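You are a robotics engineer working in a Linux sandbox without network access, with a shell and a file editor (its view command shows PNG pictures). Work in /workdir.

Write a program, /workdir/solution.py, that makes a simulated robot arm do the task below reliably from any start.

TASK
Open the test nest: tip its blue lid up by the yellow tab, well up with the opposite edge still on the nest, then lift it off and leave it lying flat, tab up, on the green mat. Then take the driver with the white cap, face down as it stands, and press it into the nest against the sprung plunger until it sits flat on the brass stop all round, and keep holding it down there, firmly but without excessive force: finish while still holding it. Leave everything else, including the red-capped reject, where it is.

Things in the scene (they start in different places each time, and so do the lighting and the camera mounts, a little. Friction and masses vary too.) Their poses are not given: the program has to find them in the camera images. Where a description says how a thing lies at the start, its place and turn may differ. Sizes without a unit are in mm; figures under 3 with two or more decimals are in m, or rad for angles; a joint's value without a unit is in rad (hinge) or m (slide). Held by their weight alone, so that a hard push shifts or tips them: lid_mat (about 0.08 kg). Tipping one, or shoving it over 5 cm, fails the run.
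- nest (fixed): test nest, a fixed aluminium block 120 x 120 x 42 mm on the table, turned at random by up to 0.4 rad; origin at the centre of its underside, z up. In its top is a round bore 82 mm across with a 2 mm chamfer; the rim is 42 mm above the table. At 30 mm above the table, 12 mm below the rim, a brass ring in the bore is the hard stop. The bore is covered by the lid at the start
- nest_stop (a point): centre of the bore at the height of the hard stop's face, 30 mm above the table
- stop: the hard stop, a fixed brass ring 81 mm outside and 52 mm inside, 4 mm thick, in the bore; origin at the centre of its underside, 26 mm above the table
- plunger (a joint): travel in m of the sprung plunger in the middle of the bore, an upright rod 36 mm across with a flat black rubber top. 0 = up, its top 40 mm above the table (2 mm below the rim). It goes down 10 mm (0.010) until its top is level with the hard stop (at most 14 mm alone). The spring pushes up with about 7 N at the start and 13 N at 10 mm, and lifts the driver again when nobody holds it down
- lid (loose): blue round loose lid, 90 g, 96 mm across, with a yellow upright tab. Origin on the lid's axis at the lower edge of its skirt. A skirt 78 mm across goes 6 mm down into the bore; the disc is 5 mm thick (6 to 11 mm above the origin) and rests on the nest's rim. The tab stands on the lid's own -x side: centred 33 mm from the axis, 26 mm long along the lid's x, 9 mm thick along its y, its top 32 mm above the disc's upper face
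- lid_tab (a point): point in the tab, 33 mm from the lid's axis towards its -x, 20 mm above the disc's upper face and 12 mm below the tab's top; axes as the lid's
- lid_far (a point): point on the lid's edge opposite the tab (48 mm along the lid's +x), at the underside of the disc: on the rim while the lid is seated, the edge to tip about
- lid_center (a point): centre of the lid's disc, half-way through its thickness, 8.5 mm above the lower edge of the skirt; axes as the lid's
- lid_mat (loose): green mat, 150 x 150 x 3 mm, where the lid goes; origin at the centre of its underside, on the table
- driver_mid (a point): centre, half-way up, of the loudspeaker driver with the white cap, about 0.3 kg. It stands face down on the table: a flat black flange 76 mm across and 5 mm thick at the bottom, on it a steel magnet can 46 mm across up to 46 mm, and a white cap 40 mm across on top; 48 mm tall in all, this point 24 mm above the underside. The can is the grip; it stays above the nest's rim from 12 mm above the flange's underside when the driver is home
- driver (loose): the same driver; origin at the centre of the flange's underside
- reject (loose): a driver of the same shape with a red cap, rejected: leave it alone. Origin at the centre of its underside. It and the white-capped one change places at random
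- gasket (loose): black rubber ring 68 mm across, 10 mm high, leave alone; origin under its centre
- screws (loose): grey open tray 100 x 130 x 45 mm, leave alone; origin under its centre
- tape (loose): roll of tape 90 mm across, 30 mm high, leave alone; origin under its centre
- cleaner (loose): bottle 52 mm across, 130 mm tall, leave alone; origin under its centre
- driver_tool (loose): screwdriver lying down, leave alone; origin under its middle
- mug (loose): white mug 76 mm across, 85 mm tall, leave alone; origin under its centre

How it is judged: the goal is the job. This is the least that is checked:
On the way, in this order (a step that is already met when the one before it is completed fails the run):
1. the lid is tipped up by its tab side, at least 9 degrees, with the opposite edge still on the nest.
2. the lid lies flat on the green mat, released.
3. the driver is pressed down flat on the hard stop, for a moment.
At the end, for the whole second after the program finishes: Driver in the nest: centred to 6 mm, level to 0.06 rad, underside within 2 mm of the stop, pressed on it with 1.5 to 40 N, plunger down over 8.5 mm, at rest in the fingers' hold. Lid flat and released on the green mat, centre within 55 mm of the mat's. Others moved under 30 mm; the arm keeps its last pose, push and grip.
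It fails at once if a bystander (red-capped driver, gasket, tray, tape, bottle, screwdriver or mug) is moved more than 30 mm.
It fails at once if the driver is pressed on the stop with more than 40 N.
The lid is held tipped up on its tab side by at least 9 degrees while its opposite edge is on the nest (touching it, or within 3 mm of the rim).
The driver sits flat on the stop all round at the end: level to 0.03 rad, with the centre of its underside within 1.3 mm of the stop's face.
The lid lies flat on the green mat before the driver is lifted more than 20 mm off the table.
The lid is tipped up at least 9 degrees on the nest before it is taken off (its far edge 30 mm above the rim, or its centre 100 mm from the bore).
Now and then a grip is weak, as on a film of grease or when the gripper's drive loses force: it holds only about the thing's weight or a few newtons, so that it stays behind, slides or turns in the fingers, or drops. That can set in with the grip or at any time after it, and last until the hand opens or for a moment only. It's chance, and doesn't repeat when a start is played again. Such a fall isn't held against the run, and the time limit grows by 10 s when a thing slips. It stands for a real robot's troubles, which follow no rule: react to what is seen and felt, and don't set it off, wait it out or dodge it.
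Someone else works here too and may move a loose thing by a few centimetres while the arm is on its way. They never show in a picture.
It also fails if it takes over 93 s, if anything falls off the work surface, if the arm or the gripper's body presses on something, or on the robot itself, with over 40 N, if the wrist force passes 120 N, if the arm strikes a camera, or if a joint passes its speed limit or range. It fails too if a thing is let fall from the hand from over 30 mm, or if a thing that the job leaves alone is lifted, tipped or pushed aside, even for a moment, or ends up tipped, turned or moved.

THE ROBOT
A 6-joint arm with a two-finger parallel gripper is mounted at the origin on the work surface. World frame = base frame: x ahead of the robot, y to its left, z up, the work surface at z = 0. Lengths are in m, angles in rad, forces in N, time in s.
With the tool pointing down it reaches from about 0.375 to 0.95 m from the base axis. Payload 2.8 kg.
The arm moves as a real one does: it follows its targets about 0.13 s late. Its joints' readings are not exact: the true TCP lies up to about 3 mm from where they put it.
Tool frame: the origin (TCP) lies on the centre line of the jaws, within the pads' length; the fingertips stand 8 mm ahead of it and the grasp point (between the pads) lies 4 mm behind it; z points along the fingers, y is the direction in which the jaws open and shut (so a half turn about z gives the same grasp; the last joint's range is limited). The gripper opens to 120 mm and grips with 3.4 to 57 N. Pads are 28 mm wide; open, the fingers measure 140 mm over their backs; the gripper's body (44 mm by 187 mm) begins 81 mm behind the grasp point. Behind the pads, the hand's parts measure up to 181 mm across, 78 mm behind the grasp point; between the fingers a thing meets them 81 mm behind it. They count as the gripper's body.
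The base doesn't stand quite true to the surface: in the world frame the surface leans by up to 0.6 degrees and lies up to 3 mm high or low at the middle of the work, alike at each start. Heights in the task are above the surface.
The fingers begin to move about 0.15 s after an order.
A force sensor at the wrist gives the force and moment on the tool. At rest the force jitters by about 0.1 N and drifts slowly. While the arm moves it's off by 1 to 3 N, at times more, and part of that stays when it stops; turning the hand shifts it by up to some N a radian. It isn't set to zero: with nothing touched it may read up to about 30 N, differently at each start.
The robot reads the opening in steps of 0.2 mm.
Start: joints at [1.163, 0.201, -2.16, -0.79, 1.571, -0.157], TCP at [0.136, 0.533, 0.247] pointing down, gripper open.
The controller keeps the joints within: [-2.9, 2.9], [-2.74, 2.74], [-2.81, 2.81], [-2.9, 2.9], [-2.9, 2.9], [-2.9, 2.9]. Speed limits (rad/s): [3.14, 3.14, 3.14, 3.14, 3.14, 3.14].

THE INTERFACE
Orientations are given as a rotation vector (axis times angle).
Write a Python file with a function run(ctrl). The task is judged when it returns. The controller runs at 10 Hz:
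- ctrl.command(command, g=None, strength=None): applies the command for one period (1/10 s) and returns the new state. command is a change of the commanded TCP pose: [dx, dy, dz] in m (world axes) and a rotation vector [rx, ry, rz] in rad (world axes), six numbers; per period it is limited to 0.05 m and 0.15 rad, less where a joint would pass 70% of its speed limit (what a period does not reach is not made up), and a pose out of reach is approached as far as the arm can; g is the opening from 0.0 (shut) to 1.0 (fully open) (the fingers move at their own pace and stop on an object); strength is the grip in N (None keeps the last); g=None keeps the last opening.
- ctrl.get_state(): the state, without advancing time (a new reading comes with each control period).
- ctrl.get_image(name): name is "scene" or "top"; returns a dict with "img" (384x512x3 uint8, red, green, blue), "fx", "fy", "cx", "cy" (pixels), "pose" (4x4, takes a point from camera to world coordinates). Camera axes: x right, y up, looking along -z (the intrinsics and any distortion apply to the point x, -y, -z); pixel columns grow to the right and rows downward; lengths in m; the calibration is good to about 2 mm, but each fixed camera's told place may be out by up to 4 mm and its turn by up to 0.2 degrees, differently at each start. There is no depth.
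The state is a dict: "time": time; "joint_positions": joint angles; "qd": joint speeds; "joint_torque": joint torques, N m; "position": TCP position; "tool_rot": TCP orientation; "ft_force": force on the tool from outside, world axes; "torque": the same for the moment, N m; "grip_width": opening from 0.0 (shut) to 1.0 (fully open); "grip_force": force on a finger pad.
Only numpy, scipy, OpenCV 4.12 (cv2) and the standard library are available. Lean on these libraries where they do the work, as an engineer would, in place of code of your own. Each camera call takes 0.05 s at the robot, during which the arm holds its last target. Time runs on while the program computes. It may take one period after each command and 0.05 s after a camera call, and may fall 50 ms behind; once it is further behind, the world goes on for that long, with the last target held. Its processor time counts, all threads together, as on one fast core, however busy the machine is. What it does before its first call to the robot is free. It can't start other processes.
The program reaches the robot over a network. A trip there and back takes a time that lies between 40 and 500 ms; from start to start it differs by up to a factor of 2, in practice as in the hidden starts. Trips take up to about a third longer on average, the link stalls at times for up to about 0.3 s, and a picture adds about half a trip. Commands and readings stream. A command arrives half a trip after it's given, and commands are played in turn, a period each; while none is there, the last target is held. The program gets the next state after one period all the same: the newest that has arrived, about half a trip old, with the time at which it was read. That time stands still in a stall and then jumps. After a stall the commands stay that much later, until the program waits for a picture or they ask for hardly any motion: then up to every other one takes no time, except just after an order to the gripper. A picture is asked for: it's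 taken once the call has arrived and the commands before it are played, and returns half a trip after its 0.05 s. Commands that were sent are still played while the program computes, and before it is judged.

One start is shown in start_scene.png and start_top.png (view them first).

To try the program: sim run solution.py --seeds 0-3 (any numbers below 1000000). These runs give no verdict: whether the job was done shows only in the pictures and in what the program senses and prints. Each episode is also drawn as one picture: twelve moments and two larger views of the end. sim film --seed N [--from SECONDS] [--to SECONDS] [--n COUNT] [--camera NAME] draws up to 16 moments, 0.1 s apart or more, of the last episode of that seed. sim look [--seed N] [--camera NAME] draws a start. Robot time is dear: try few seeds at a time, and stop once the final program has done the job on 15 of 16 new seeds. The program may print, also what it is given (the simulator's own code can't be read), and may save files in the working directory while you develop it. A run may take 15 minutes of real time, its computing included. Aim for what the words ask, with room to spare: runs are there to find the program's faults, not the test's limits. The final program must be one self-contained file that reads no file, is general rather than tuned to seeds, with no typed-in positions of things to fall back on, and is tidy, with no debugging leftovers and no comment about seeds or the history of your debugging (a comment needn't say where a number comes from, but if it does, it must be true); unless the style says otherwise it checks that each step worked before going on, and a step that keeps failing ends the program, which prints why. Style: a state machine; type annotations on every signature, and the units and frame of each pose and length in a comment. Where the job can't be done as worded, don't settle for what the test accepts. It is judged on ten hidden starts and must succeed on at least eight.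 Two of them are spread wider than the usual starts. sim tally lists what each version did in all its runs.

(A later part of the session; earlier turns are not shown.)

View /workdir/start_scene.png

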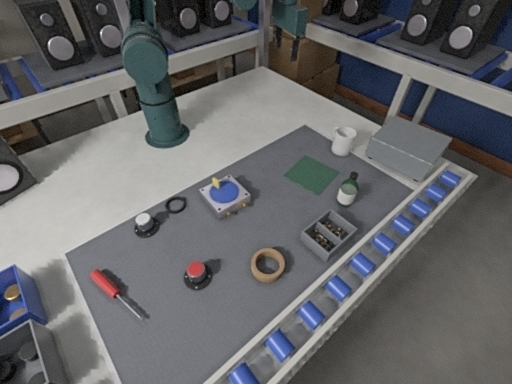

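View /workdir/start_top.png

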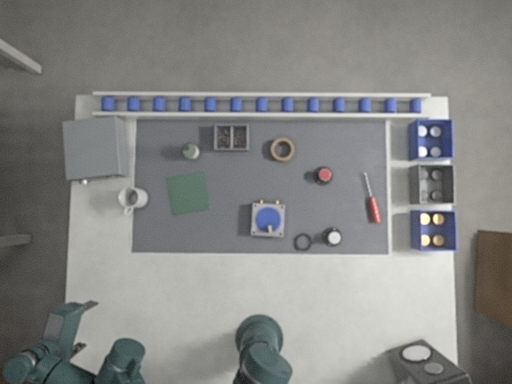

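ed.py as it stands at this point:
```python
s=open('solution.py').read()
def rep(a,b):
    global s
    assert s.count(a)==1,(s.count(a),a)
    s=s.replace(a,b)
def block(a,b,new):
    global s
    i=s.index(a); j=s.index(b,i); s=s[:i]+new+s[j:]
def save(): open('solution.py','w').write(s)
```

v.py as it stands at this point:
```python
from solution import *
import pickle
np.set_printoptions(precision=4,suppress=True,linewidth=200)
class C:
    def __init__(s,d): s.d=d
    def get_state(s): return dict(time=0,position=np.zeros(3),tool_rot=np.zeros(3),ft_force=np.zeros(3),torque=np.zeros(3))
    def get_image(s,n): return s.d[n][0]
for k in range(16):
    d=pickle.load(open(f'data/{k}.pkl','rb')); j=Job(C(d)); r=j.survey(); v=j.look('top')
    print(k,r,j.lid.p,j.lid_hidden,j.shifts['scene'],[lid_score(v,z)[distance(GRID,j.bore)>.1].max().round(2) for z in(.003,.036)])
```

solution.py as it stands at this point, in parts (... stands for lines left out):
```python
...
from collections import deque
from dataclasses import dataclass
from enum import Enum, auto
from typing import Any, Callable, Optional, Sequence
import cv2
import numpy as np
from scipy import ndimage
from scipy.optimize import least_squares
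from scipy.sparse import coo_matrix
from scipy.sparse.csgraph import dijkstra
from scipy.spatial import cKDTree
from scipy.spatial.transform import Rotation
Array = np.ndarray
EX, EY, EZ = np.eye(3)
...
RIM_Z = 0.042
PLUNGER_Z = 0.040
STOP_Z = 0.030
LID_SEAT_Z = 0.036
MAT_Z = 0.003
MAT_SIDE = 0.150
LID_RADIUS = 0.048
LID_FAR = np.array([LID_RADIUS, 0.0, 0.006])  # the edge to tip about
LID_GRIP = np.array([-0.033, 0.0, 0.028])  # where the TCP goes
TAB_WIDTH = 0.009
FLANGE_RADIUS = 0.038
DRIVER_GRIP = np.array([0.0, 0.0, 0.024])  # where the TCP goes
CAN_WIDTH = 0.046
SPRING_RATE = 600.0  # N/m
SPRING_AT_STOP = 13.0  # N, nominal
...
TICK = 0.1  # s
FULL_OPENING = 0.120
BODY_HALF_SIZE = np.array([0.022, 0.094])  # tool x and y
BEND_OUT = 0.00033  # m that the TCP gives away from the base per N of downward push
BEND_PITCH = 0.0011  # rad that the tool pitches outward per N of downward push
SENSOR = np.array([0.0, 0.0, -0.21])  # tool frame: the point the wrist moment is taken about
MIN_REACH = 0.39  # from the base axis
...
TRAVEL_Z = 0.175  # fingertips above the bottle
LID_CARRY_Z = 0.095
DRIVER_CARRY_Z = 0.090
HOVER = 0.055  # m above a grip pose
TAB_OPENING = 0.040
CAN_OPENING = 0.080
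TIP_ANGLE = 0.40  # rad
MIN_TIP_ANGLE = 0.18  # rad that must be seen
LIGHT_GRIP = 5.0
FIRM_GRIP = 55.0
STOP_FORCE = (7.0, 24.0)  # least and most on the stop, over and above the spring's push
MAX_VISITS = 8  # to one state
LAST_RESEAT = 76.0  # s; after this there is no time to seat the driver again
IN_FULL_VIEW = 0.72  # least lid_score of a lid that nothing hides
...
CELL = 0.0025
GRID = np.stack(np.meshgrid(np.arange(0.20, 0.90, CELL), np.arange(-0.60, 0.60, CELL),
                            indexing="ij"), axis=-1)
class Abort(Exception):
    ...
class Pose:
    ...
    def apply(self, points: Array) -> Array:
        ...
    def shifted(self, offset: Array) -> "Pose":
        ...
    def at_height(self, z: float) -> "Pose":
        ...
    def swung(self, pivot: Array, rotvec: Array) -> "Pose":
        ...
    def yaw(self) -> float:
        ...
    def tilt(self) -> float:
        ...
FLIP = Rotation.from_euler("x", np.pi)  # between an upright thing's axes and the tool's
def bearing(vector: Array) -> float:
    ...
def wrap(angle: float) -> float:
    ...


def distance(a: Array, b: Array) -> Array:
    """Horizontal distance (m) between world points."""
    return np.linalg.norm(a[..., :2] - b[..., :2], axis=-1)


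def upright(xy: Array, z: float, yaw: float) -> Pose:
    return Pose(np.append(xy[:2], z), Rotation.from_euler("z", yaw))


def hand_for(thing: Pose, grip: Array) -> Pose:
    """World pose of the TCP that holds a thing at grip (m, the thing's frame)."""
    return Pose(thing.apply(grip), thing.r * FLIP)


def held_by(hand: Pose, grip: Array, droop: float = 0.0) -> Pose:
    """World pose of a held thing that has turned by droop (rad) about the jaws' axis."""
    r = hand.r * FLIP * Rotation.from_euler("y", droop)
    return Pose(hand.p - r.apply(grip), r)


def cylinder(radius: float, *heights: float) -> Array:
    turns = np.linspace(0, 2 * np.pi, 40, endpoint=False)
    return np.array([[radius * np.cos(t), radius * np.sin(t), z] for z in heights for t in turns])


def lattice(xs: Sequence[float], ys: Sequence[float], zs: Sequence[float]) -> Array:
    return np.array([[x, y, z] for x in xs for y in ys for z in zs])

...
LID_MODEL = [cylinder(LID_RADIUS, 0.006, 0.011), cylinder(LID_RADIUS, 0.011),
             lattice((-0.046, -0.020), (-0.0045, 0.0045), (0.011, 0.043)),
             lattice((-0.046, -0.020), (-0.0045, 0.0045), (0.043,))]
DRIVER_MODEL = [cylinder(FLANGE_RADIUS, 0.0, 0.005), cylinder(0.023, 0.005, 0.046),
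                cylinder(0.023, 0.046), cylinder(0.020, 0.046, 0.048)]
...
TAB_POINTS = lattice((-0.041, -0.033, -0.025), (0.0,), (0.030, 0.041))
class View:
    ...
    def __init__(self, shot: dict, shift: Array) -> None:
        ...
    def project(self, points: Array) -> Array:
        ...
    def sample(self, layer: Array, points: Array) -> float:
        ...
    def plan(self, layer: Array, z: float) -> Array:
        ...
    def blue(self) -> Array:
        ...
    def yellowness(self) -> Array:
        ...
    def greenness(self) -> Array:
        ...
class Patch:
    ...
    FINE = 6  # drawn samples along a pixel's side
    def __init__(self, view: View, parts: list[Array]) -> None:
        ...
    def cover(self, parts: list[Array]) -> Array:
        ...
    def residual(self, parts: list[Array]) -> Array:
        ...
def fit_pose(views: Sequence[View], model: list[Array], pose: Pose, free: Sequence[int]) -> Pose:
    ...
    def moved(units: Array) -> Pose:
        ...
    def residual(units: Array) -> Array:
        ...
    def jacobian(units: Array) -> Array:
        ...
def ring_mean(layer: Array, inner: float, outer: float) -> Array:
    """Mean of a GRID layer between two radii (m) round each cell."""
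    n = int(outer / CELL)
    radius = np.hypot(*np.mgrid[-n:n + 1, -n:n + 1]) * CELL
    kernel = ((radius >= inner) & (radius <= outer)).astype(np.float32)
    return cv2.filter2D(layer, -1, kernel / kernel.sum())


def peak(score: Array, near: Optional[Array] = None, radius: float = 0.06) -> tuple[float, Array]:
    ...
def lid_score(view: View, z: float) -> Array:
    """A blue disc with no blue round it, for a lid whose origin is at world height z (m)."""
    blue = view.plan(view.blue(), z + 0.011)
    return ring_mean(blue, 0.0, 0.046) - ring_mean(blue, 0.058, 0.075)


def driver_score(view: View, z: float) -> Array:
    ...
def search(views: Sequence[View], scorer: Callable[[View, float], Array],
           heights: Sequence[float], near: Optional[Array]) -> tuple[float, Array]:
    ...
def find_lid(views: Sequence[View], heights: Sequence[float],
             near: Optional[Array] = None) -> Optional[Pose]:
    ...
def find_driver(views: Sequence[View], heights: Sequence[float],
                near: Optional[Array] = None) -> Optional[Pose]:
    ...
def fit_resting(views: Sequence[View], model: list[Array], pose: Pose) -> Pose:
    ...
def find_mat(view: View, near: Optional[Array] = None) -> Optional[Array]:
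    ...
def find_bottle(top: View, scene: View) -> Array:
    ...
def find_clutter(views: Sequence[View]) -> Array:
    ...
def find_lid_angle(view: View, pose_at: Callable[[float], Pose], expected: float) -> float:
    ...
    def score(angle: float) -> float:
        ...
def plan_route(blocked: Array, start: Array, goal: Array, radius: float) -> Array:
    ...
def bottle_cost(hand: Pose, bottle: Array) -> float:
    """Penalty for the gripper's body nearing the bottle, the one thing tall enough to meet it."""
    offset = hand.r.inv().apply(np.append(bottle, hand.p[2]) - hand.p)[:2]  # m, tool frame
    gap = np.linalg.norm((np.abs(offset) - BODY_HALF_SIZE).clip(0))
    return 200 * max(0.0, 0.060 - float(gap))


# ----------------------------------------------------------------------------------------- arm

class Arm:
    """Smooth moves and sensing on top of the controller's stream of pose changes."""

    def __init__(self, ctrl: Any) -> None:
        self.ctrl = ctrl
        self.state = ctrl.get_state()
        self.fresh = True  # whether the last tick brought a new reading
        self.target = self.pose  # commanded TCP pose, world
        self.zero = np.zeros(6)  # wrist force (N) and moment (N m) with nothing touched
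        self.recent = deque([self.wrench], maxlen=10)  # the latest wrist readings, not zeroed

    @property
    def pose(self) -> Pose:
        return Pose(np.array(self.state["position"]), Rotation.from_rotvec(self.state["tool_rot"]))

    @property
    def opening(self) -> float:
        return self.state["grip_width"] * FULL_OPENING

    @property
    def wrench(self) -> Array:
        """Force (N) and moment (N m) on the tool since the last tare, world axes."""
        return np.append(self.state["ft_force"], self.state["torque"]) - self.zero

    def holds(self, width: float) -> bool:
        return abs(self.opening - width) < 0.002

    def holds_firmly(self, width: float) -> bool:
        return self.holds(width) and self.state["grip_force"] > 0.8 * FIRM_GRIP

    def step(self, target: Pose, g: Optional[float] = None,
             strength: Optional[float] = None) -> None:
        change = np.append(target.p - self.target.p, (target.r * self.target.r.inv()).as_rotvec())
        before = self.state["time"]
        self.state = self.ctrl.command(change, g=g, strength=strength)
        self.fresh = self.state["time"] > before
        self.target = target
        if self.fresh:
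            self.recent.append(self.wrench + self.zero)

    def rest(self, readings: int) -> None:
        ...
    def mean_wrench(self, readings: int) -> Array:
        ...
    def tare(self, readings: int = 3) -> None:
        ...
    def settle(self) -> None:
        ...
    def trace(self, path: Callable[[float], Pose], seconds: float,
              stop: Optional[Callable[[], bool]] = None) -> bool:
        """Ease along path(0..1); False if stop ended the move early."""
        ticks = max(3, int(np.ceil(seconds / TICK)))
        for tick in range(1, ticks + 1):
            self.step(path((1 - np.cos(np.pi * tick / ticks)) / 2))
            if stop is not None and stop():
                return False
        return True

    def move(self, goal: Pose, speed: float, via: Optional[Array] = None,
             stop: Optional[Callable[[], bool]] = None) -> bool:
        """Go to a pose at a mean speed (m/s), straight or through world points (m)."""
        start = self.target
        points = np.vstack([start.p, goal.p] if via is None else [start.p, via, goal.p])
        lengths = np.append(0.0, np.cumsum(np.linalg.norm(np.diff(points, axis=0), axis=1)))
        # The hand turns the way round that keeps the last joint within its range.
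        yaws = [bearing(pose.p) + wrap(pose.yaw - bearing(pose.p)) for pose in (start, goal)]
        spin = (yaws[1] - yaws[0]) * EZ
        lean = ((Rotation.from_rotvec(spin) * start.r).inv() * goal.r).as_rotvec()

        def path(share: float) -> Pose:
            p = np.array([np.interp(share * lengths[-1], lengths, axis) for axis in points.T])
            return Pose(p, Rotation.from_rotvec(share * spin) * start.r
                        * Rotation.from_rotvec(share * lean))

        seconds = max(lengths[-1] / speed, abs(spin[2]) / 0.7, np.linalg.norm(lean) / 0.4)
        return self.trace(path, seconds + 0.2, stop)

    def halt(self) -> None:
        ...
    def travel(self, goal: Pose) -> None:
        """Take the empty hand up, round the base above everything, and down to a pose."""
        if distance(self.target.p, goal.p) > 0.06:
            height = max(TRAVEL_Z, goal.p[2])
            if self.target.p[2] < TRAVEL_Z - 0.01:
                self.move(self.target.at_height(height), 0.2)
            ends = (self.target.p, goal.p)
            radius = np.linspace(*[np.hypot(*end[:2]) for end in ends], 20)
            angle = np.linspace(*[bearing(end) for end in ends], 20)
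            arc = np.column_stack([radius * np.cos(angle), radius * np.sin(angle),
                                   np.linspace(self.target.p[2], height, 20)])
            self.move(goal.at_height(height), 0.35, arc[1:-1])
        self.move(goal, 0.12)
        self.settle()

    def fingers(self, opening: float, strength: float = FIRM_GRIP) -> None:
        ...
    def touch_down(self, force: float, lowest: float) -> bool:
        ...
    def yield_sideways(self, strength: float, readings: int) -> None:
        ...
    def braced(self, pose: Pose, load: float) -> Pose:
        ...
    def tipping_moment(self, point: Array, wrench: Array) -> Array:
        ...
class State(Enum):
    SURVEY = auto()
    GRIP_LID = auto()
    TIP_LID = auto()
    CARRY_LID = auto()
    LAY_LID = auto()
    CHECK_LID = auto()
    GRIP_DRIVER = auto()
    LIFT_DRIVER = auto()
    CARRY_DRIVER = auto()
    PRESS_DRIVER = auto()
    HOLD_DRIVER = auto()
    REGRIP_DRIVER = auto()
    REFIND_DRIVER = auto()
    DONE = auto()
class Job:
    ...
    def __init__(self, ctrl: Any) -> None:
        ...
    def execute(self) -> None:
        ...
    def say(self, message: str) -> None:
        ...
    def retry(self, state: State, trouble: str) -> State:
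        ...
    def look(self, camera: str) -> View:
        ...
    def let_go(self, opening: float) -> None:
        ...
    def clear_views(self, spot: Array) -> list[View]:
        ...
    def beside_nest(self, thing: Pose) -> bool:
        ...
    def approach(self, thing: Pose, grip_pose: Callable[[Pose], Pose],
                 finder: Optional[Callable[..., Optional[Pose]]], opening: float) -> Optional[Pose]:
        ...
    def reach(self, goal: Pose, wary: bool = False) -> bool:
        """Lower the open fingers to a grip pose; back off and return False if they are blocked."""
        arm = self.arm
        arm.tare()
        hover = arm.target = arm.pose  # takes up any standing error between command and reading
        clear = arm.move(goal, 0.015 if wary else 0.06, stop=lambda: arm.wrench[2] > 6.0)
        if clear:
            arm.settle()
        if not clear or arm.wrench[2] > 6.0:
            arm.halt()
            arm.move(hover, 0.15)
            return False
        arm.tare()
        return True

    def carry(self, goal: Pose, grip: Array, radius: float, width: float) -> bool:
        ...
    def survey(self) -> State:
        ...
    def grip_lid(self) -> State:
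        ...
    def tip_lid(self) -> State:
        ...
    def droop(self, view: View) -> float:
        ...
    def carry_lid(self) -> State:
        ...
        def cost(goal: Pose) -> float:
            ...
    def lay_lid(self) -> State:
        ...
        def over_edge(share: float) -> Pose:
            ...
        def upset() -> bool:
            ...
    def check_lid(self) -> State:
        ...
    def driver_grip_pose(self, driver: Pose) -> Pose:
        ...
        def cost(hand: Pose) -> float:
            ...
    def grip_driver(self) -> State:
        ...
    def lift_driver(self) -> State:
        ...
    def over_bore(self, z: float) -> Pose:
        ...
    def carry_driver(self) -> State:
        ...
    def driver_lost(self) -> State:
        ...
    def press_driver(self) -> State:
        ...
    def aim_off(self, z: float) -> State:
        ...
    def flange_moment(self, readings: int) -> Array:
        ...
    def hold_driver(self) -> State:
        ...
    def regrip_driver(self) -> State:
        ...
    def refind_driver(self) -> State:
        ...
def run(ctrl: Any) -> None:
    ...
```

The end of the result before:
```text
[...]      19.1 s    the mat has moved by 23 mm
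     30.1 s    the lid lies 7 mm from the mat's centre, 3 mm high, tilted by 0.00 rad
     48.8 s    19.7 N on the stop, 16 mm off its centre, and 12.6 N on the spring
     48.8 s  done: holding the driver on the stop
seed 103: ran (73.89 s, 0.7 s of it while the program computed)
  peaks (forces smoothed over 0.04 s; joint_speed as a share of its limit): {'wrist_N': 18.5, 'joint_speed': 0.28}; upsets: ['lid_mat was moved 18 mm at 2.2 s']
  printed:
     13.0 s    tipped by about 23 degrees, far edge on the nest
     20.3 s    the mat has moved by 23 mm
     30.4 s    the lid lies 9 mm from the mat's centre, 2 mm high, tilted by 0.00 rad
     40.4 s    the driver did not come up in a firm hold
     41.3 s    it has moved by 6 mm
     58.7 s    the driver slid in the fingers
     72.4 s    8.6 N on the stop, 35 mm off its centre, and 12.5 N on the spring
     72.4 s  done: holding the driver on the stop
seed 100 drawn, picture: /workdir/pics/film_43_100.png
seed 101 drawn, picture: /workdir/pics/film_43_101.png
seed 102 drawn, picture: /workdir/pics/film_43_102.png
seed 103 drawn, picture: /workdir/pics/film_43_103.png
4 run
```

```bash
cd /workdir; python3 - <<'E'
from ed import *
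rep("return cv2.filter2D(layer, -1, kernel / kernel.sum())","return cv2.filter2D(layer, -1, kernel / kernel.sum(), borderType=cv2.BORDER_REPLICATE)")
rep("return ring_mean(blue, 0.0, 0.046) - ring_mean(blue, 0.058, 0.075)","return ring_mean(blue, 0.0, 0.046) - 2 * ring_mean(blue, 0.058, 0.075)")
rep('''        """Ease along path(0..1); False''','''        """Ease along the world TCP poses path(0..1); False''')
rep('"""Go to a pose at a mean','"""Go to a world pose at a mean')
rep("and down to a pose.","and down to a world pose.")
rep("Lower the open fingers to a grip pose; back off and return False if they are blocked.","Lower the open fingers to a world pose; back off and return False if blocked.")
rep('''yaw: float) -> Pose:
    return Pose(np.append(xy''','''yaw: float) -> Pose:
    """A level world pose at x, y and z (m), turned by yaw (rad)."""
    return Pose(np.append(xy''')
rep('''*heights: float) -> Array:
''','''*heights: float) -> Array:
    """Points on circles about a thing's own z axis; radius and heights in m."""
''')
rep('''    def pose(self) -> Pose:
''','''    def pose(self) -> Pose:
        """The TCP's world pose (m), as read."""
''')
rep('''    def opening(self) -> float:
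''','''    def opening(self) -> float:
        """The gap (m) between the pads."""
''')
rep('''    def holds(self, width: float) -> bool:
''','''    def holds(self, width: float) -> bool:
        """Whether the pads stand as far apart as a thing of this width (m)."""
''')
rep('''strength: Optional[float] = None) -> None:
''','''strength: Optional[float] = None) -> None:
        """Command a world TCP pose for one tick; g (0..1) and strength (N) go to the gripper."""
''')
save()
E
python3 v.py | cut -c1-140; awk 'length>100' solution.py; python3 -m pyflakes solution.py; sim run solution.py --seeds 200-207 | tee fin2.txt | grep -v '  [A-Z_]*$' | grep -v 'printed\|done:' | sed 's/(forces.*limit)//'
```

```text
0 State.GRIP_LID [ 0.6349 -0.122   0.036 ] False [ 0.0041  0.0017 -0.    ] [np.float32(0.21), np.float32(0.29)]
1 State.GRIP_LID [0.5745 0.136  0.036 ] False [-0.004  0.005 -0.   ] [np.float32(0.24), np.float32(0.31)]
2 State.GRIP_LID [ 0.5601 -0.0245  0.036 ] False [ 0.0024 -0.0004 -0.    ] [np.float32(0.2), np.float32(0.28)]
3 State.GRIP_LID [ 0.4848 -0.1076  0.036 ] False [-0.0003 -0.0009 -0.    ] [np.float32(0.22), np.float32(0.29)]
4 State.GRIP_LID [0.5426 0.0687 0.036 ] False [-0.0003 -0.0002 -0.    ] [np.float32(0.25), np.float32(0.32)]
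5 State.GRIP_LID [0.6427 0.0147 0.036 ] False [-0.0015  0.0016 -0.    ] [np.float32(0.23), np.float32(0.31)]
6 State.GRIP_LID [ 0.4898 -0.1143  0.036 ] False [-0.0018 -0.0011 -0.    ] [np.float32(0.24), np.float32(0.3)]
7 State.GRIP_LID [0.508  0.0804 0.036 ] False [-0.0001 -0.001  -0.    ] [np.float32(0.24), np.float32(0.31)]
8 State.GRIP_LID [0.5033 0.0695 0.036 ] False [-0.0037  0.0004 -0.    ] [np.float32(0.19), np.float32(0.26)]
9 State.GRIP_LID [0.49  0.05  0.036] False [ 0.0042 -0.     -0.    ] [np.float32(0.2), np.float32(0.28)]
10 State.GRIP_LID [ 0.4849 -0.0883  0.036 ] False [-0.0023 -0.001  -0.    ] [np.float32(0.23), np.float32(0.29)]
11 State.GRIP_LID [ 0.4924 -0.0944  0.036 ] False [-0.0014  0.0014 -0.    ] [np.float32(0.27), np.float32(0.32)]
12 State.GRIP_LID [ 0.4569 -0.0027  0.036 ] False [-0.0035  0.0031 -0.    ] [np.float32(0.21), np.float32(0.28)]
13 State.GRIP_LID [ 0.537  -0.0027  0.036 ] False [ 0.0017  0.001  -0.    ] [np.float32(0.21), np.float32(0.28)]
14 State.GRIP_LID [ 0.4534 -0.0689  0.036 ] False [-0.0009  0.0014 -0.    ] [np.float32(0.26), np.float32(0.33)]
15 State.GRIP_LID [0.598  0.0707 0.036 ] False [-0.0018  0.0024 -0.    ] [np.float32(0.22), np.float32(0.29)]
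seed 200: ran (54.63 s, 0.66 s of it while the program computed)
  peaks : {'wrist_N': 26.92, 'joint_speed': 0.33}
     14.5 s    tipped by about 23 degrees, far edge on the nest
     33.3 s    the lid lies 7 mm from the mat's centre, 1 mm high, tilted by 0.00 rad
     52.9 s    17.2 N on the stop, 29 mm off its centre, and 12.6 N on the spring
seed 201: ran (54.04 s, 0.74 s of it while the program computed)
  peaks : {'wrist_N': 29.6, 'joint_speed': 0.33}
     12.9 s    tipped by about 21 degrees, far edge on the nest
     29.4 s    the lid lies 5 mm from the mat's centre, 3 mm high, tilted by 0.00 rad
     52.4 s    18.4 N on the stop, 27 mm off its centre, and 12.5 N on the spring
seed 202: ran (48.92 s, 0.68 s of it while the program computed)
  peaks : {'wrist_N': 25.85, 'joint_speed': 0.31}
     12.3 s    tipped by about 23 degrees, far edge on the nest
     28.4 s    the lid lies 7 mm from the mat's centre, 0 mm high, tilted by 0.00 rad
     47.4 s    15.4 N on the stop, 30 mm off its centre, and 12.2 N on the spring
seed 203: ran (52.28 s, 0.71 s of it while the program computed)
  peaks : {'wrist_N': 34.17, 'joint_speed': 0.36}; upsets: ['lid_mat was moved 23 mm at 18.3 s']
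     13.3 s    tipped by about 23 degrees, far edge on the nest
     19.7 s    the mat has moved by 19 mm
     30.8 s    the lid lies 5 mm from the mat's centre, 2 mm high, tilted by 0.00 rad
     50.6 s    23.3 N on the stop, 20 mm off its centre, and 12.6 N on the spring
seed 204: ran (60.68 s, 0.76 s of it while the program computed)
  peaks : {'wrist_N': 33.53, 'joint_speed': 0.4}
     13.8 s    tipped by about 23 degrees, far edge on the nest
     30.2 s    the lid lies 5 mm from the mat's centre, 2 mm high, tilted by 0.00 rad
     41.2 s    the driver did not come up in a firm hold
     59.0 s    22.5 N on the stop, 18 mm off its centre, and 12.5 N on the spring
seed 205: ran (53.27 s, 0.69 s of it while the program computed)
  peaks : {'wrist_N': 35.2, 'joint_speed': 0.34}; upsets: ['lid_mat was moved 21 mm at 3.7 s']
     14.2 s    tipped by about 23 degrees, far edge on the nest
     20.4 s    the mat has moved by 22 mm
     31.4 s    the lid lies 9 mm from the mat's centre, 2 mm high, tilted by 0.00 rad
     51.6 s    22.9 N on the stop, 21 mm off its centre, and 12.6 N on the spring
seed 206: ran (51.65 s, 0.73 s of it while the program computed)
  peaks : {'wrist_N': 26.0, 'joint_speed': 0.27}; upsets: ['lid_mat was moved 22 mm at 19.0 s']
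     13.2 s    tipped by about 23 degrees, far edge on the nest
     20.4 s    the mat has moved by 25 mm
     31.1 s    the lid lies 8 mm from the mat's centre, 2 mm high, tilted by 0.00 rad
     50.0 s    15.2 N on the stop, 29 mm off its centre, and 12.5 N on the spring
seed 207: ran (50.23 s, 0.78 s of it while the program computed)
  peaks : {'wrist_N': 24.02, 'joint_speed': 0.33}; upsets: ['lid_mat was moved 16 mm at 2.6 s']
     12.6 s    tipped by about 23 degrees, far edge on the nest
     18.6 s    the mat has moved by 23 mm
     29.5 s    the lid lies 11 mm from the mat's centre, 1 mm high, tilted by 0.00 rad
     48.7 s    13.5 N on the stop, 34 mm off its centre, and 12.7 N on the spring
seed 200 drawn, picture: /workdir/pics/film_51_200.png
seed 201 drawn, picture: /workdir/pics/film_51_201.png
seed 202 drawn, picture: /workdir/pics/film_51_202.png
seed 203 drawn, picture: /workdir/pics/film_51_203.png
seed 204 drawn, picture: /workdir/pics/film_51_204.png
seed 205 drawn, picture: /workdir/pics/film_51_205.png
seed 206 drawn, picture: /workdir/pics/film_51_206.png
seed 207 drawn, picture: /workdir/pics/film_51_207.png
8 run
```

```bash
cd /workdir; sim run solution.py --seeds 208-215 | tee fin3.txt | grep -v '  [A-Z_]*$' | grep -v 'printed\|drawn' | sed 's/(forces.*limit)//'; python3 - <<'E'
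import cv2,glob,numpy as np
T=[]
for k in range(200,216):
    im=cv2.imread(glob.glob(f'pics/film_*_{k}.png')[0])
    a=cv2.resize(im[50:200,25:245],None,fx=1.8,fy=1.8,interpolation=cv2.INTER_CUBIC); b=cv2.resize(im[775:1075,650:1090],None,fx=.9,fy=.9,interpolation=cv2.INTER_AREA)
    t=np.hstack([a,b]); cv2.putText(t,str(k),(4,18),0,.6,(0,255,255),2); T.append(t)
for n,o in(('a',0),('b',8)): cv2.imwrite(n+'.png',np.vstack([np.hstack(T[i:i+2]) for i in range(o,o+8,2)]))
E
```

View /workdir/a.png

View /workdir/b.png

```text
seed 208: ran (51.53 s, 0.67 s of it while the program computed)
  peaks : {'wrist_N': 29.84, 'joint_speed': 0.3}
     13.0 s    tipped by about 14 degrees, far edge on the nest
     28.9 s    the lid lies 7 mm from the mat's centre, 5 mm high, tilted by 0.00 rad
     49.8 s    18.7 N on the stop, 26 mm off its centre, and 12.4 N on the spring
     49.8 s  done: holding the driver on the stop
seed 209: ran (51.03 s, 0.71 s of it while the program computed)
  peaks : {'wrist_N': 28.36, 'joint_speed': 0.36}
     13.9 s    tipped by about 23 degrees, far edge on the nest
     29.9 s    the lid lies 6 mm from the mat's centre, 5 mm high, tilted by 0.00 rad
     49.5 s    18.8 N on the stop, 27 mm off its centre, and 12.5 N on the spring
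     49.5 s  done: holding the driver on the stop
seed 210: ran (54.61 s, 0.68 s of it while the program computed)
  peaks : {'wrist_N': 29.04, 'joint_speed': 0.32}; upsets: ['lid_mat was moved 23 mm at 16.5 s']
     12.9 s    tipped by about 23 degrees, far edge on the nest
     17.9 s    the mat has moved by 27 mm
     29.1 s    the lid lies 15 mm from the mat's centre, 4 mm high, tilted by 0.00 rad
     46.1 s    the flange landed on the rim
     53.0 s    18.9 N on the stop, 33 mm off its centre, and 12.8 N on the spring
     53.0 s  done: holding the driver on the stop
seed 211: ran (54.71 s, 0.65 s of it while the program computed)
  peaks : {'wrist_N': 28.08, 'joint_speed': 0.3}; upsets: ['lid_mat was moved 22 mm at 2.9 s']
     12.9 s    tipped by about 21 degrees, far edge on the nest
     18.8 s    the mat has moved by 25 mm
     29.4 s    the lid lies 8 mm from the mat's centre, 1 mm high, tilted by 0.00 rad
     46.3 s    the flange landed on the rim
     53.1 s    17.2 N on the stop, 30 mm off its centre, and 12.7 N on the spring
     53.1 s  done: holding the driver on the stop
seed 212: ran (51.17 s, 0.72 s of it while the program computed)
  peaks : {'wrist_N': 28.92, 'joint_speed': 0.28}
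     13.2 s    tipped by about 16 degrees, far edge on the nest
     29.3 s    the lid lies 6 mm from the mat's centre, 4 mm high, tilted by 0.00 rad
     49.5 s    18.5 N on the stop, 30 mm off its centre, and 12.1 N on the spring
     49.5 s  done: holding the driver on the stop
seed 213: ran (50.87 s, 0.78 s of it while the program computed)
  peaks : {'wrist_N': 24.14, 'joint_speed': 0.33}
     14.0 s    tipped by about 23 degrees, far edge on the nest
     29.7 s    the lid lies 4 mm from the mat's centre, 0 mm high, tilted by 0.00 rad
     49.3 s    14.6 N on the stop, 19 mm off its centre, and 12.3 N on the spring
     49.3 s  done: holding the driver on the stop
seed 214: ran (48.81 s, 0.83 s of it while the program computed)
  peaks : {'wrist_N': 26.82, 'joint_speed': 0.3}; upsets: ['lid_mat was moved 24 mm at 2.2 s']
     12.3 s    tipped by about 23 degrees, far edge on the nest
     18.5 s    the mat has moved by 24 mm
     28.6 s    the lid lies 9 mm from the mat's centre, 5 mm high, tilted by 0.00 rad
     47.3 s    16.1 N on the stop, 33 mm off its centre, and 12.4 N on the spring
     47.3 s  done: holding the driver on the stop
seed 215: ran (50.56 s, 0.74 s of it while the program computed)
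  peaks : {'wrist_N': 26.5, 'joint_speed': 0.3}; upsets: ['lid_mat was moved 25 mm at 2.7 s']
     13.1 s    tipped by about 23 degrees, far edge on the nest
     18.9 s    the mat has moved by 22 mm
     29.5 s    the lid lies 6 mm from the mat's centre, 4 mm high, tilted by 0.00 rad
     49.0 s    16.8 N on the stop, 25 mm off its centre, and 11.9 N on the spring
     49.0 s  done: holding the driver on the stop
8 run
```

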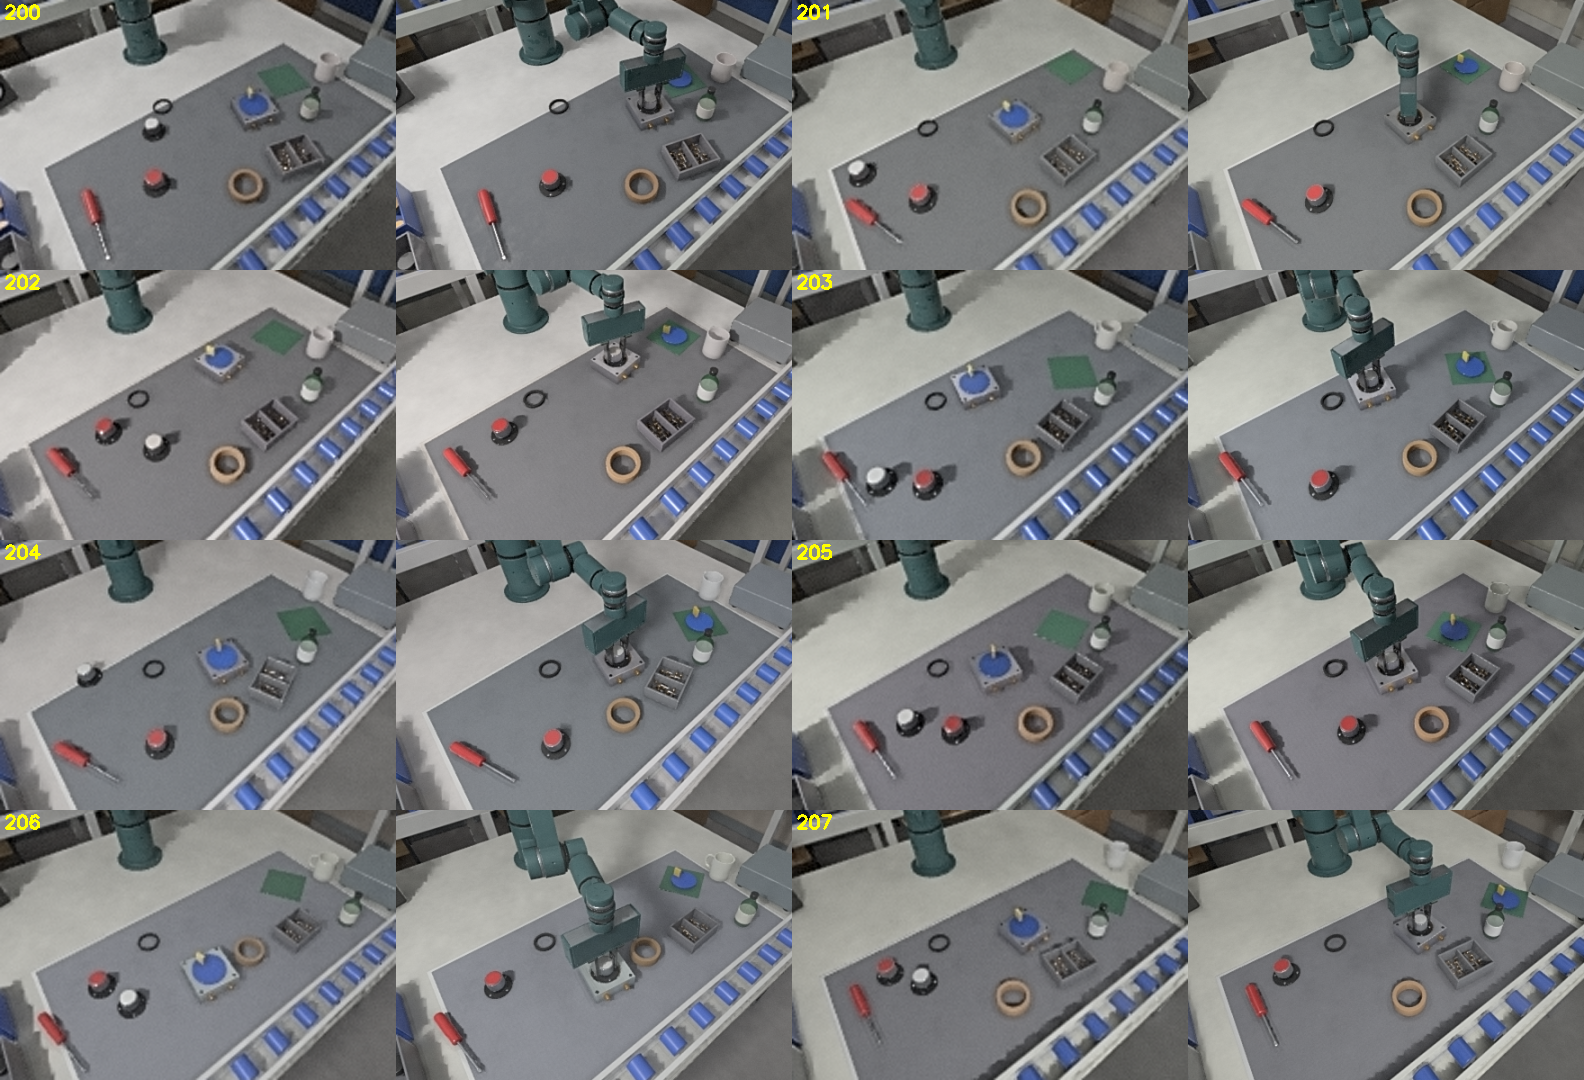

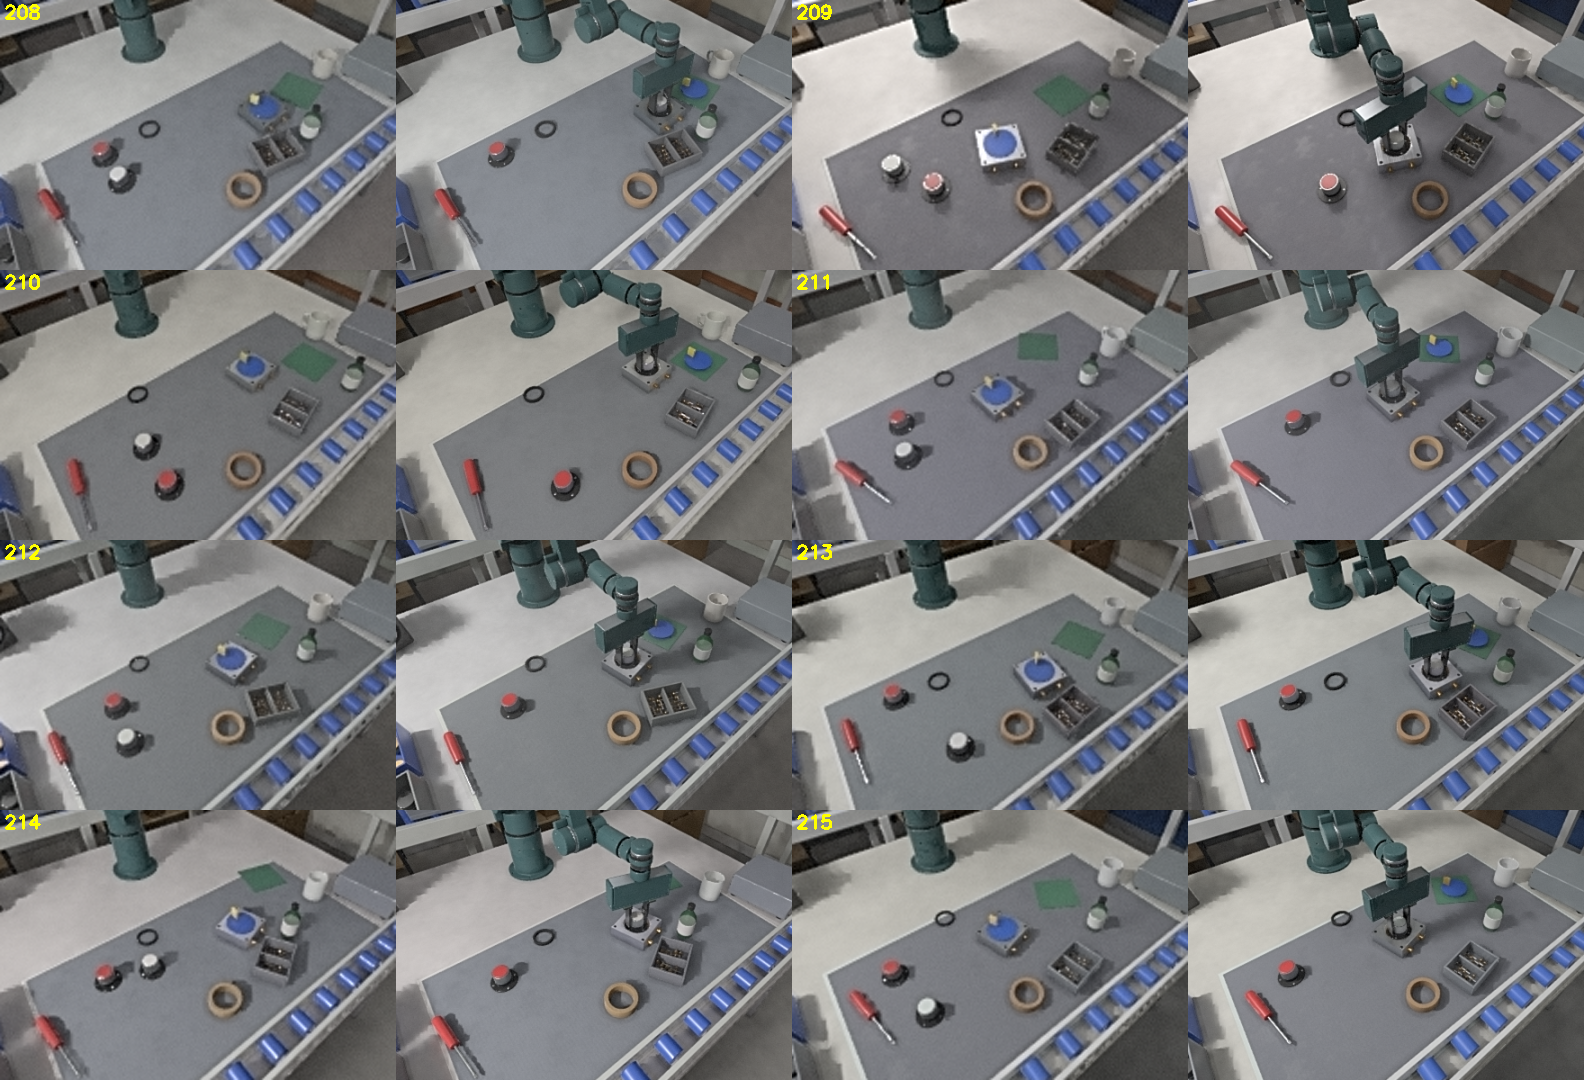

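```bash
cd /workdir; python3 - <<'E'
import ast,re
s=open('solution.py').read(); t=ast.parse(s)
for n in ast.walk(t):
    if isinstance(n,ast.FunctionDef):
        if n.returns is None or any(a.annotation is None and a.arg!='self' for a in n.args.args): print('unannotated',n.name)
        if len(re.findall(r'\b'+n.name+r'\b',s))<2: print('single use',n.name)
for n in set(re.findall(r'^([A-Z_]+) =',s,re.M)):
    if len(re.findall(r'\b'+n+r'\b',s))<2: print('unused',n)
print(re.findall(r'seed|open\(|pickle|debug',s),s.count('\n'))
E
sim tally | cut -c1-220; f=$(sim film --seed 208 --from 9 --to 14.5 --n 4 | awk '{print $2}'); cp $f a.png
```

View /workdir/a.png

```text
single use run
[] 1055
versions 1-3: 17 runs
version 4, dev.py: 2 runs, on seeds 0-1; peak wrist force 44 N, highest fall 1 mm, largest shift of a thing to be left alone 0 mm
version 5, dev.py: 4 runs, on seeds 0-3; peak wrist force 38 N, highest fall 3 mm, largest shift of a thing to be left alone 0 mm
version 6, dev.py: 4 runs, on seeds 3-6; peak wrist force 25 N, highest fall 0 mm, largest shift of a thing to be left alone 0 mm
version 7, dev.py: 1 runs, on seeds 4; peak wrist force 21 N, highest fall 0 mm, largest shift of a thing to be left alone 0 mm
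version 8, dev.py: 1 runs, on seeds 5; peak wrist force 27 N, highest fall 45 mm, largest shift of a thing to be left alone 0 mm
version 9, dev.py: 1 runs, on seeds 0; peak wrist force 28 N, highest fall 0 mm, largest shift of a thing to be left alone 0 mm
version 10, dev.py: 2 runs, on seeds 9-10; peak wrist force 30 N, highest fall 16 mm, largest shift of a thing to be left alone 0 mm
version 11, dev.py: 1 runs, on seeds 9; peak wrist force 20 N, highest fall 14 mm, largest shift of a thing to be left alone 0 mm
version 12, dev.py: 5 runs, on seeds 11-15; peak wrist force 31 N, highest fall 0 mm, largest shift of a thing to be left alone 0 mm
version 13, dev.py: 1 runs, on seeds 7; peak wrist force 29 N, highest fall 0 mm, largest shift of a thing to be left alone 0 mm
version 14, solution.py: 4 runs, on seeds 100-103; peak wrist force 33 N, highest fall 2 mm, largest shift of a thing to be left alone 0 mm
version 15, solution.py as it stands: 16 runs, on seeds 200-215; peak wrist force 35 N, highest fall 0 mm, largest shift of a thing to be left alone 0 mm
```

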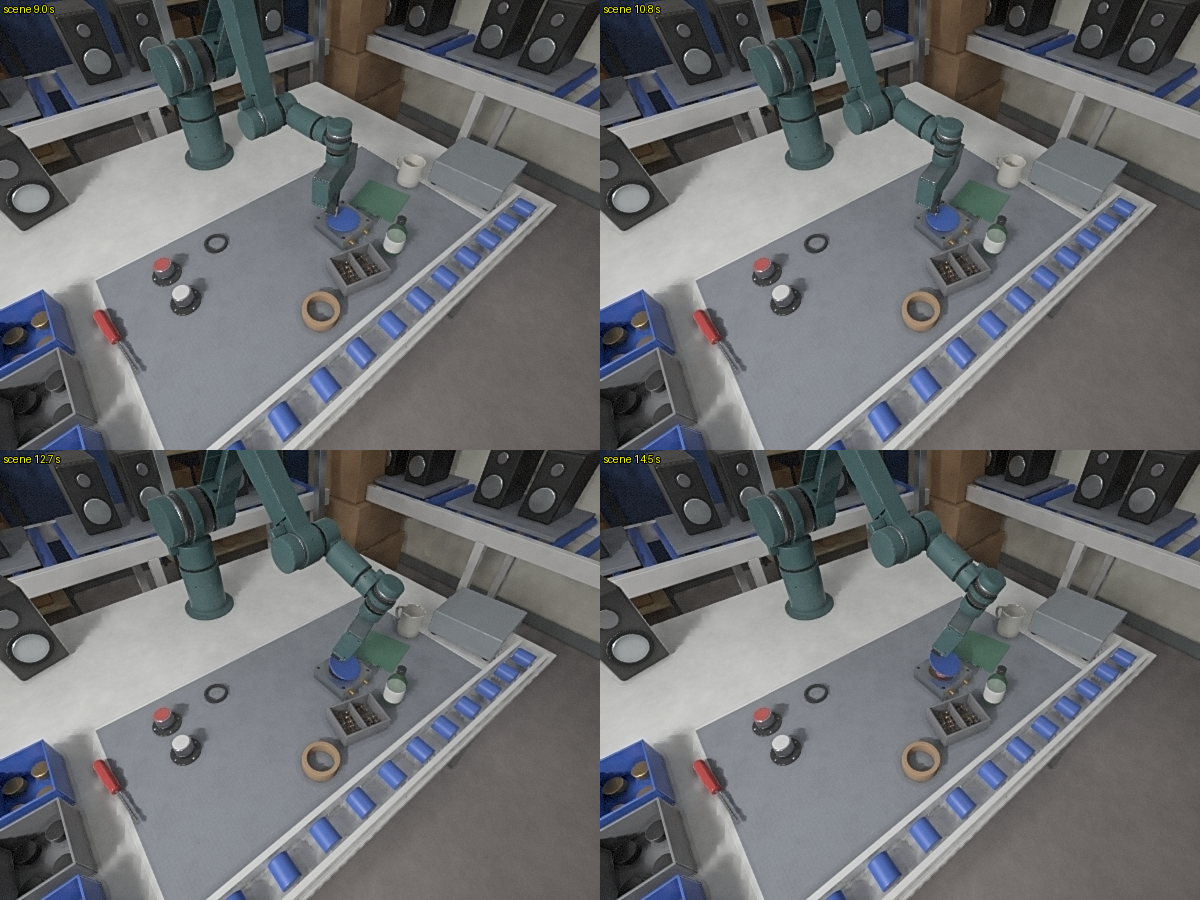

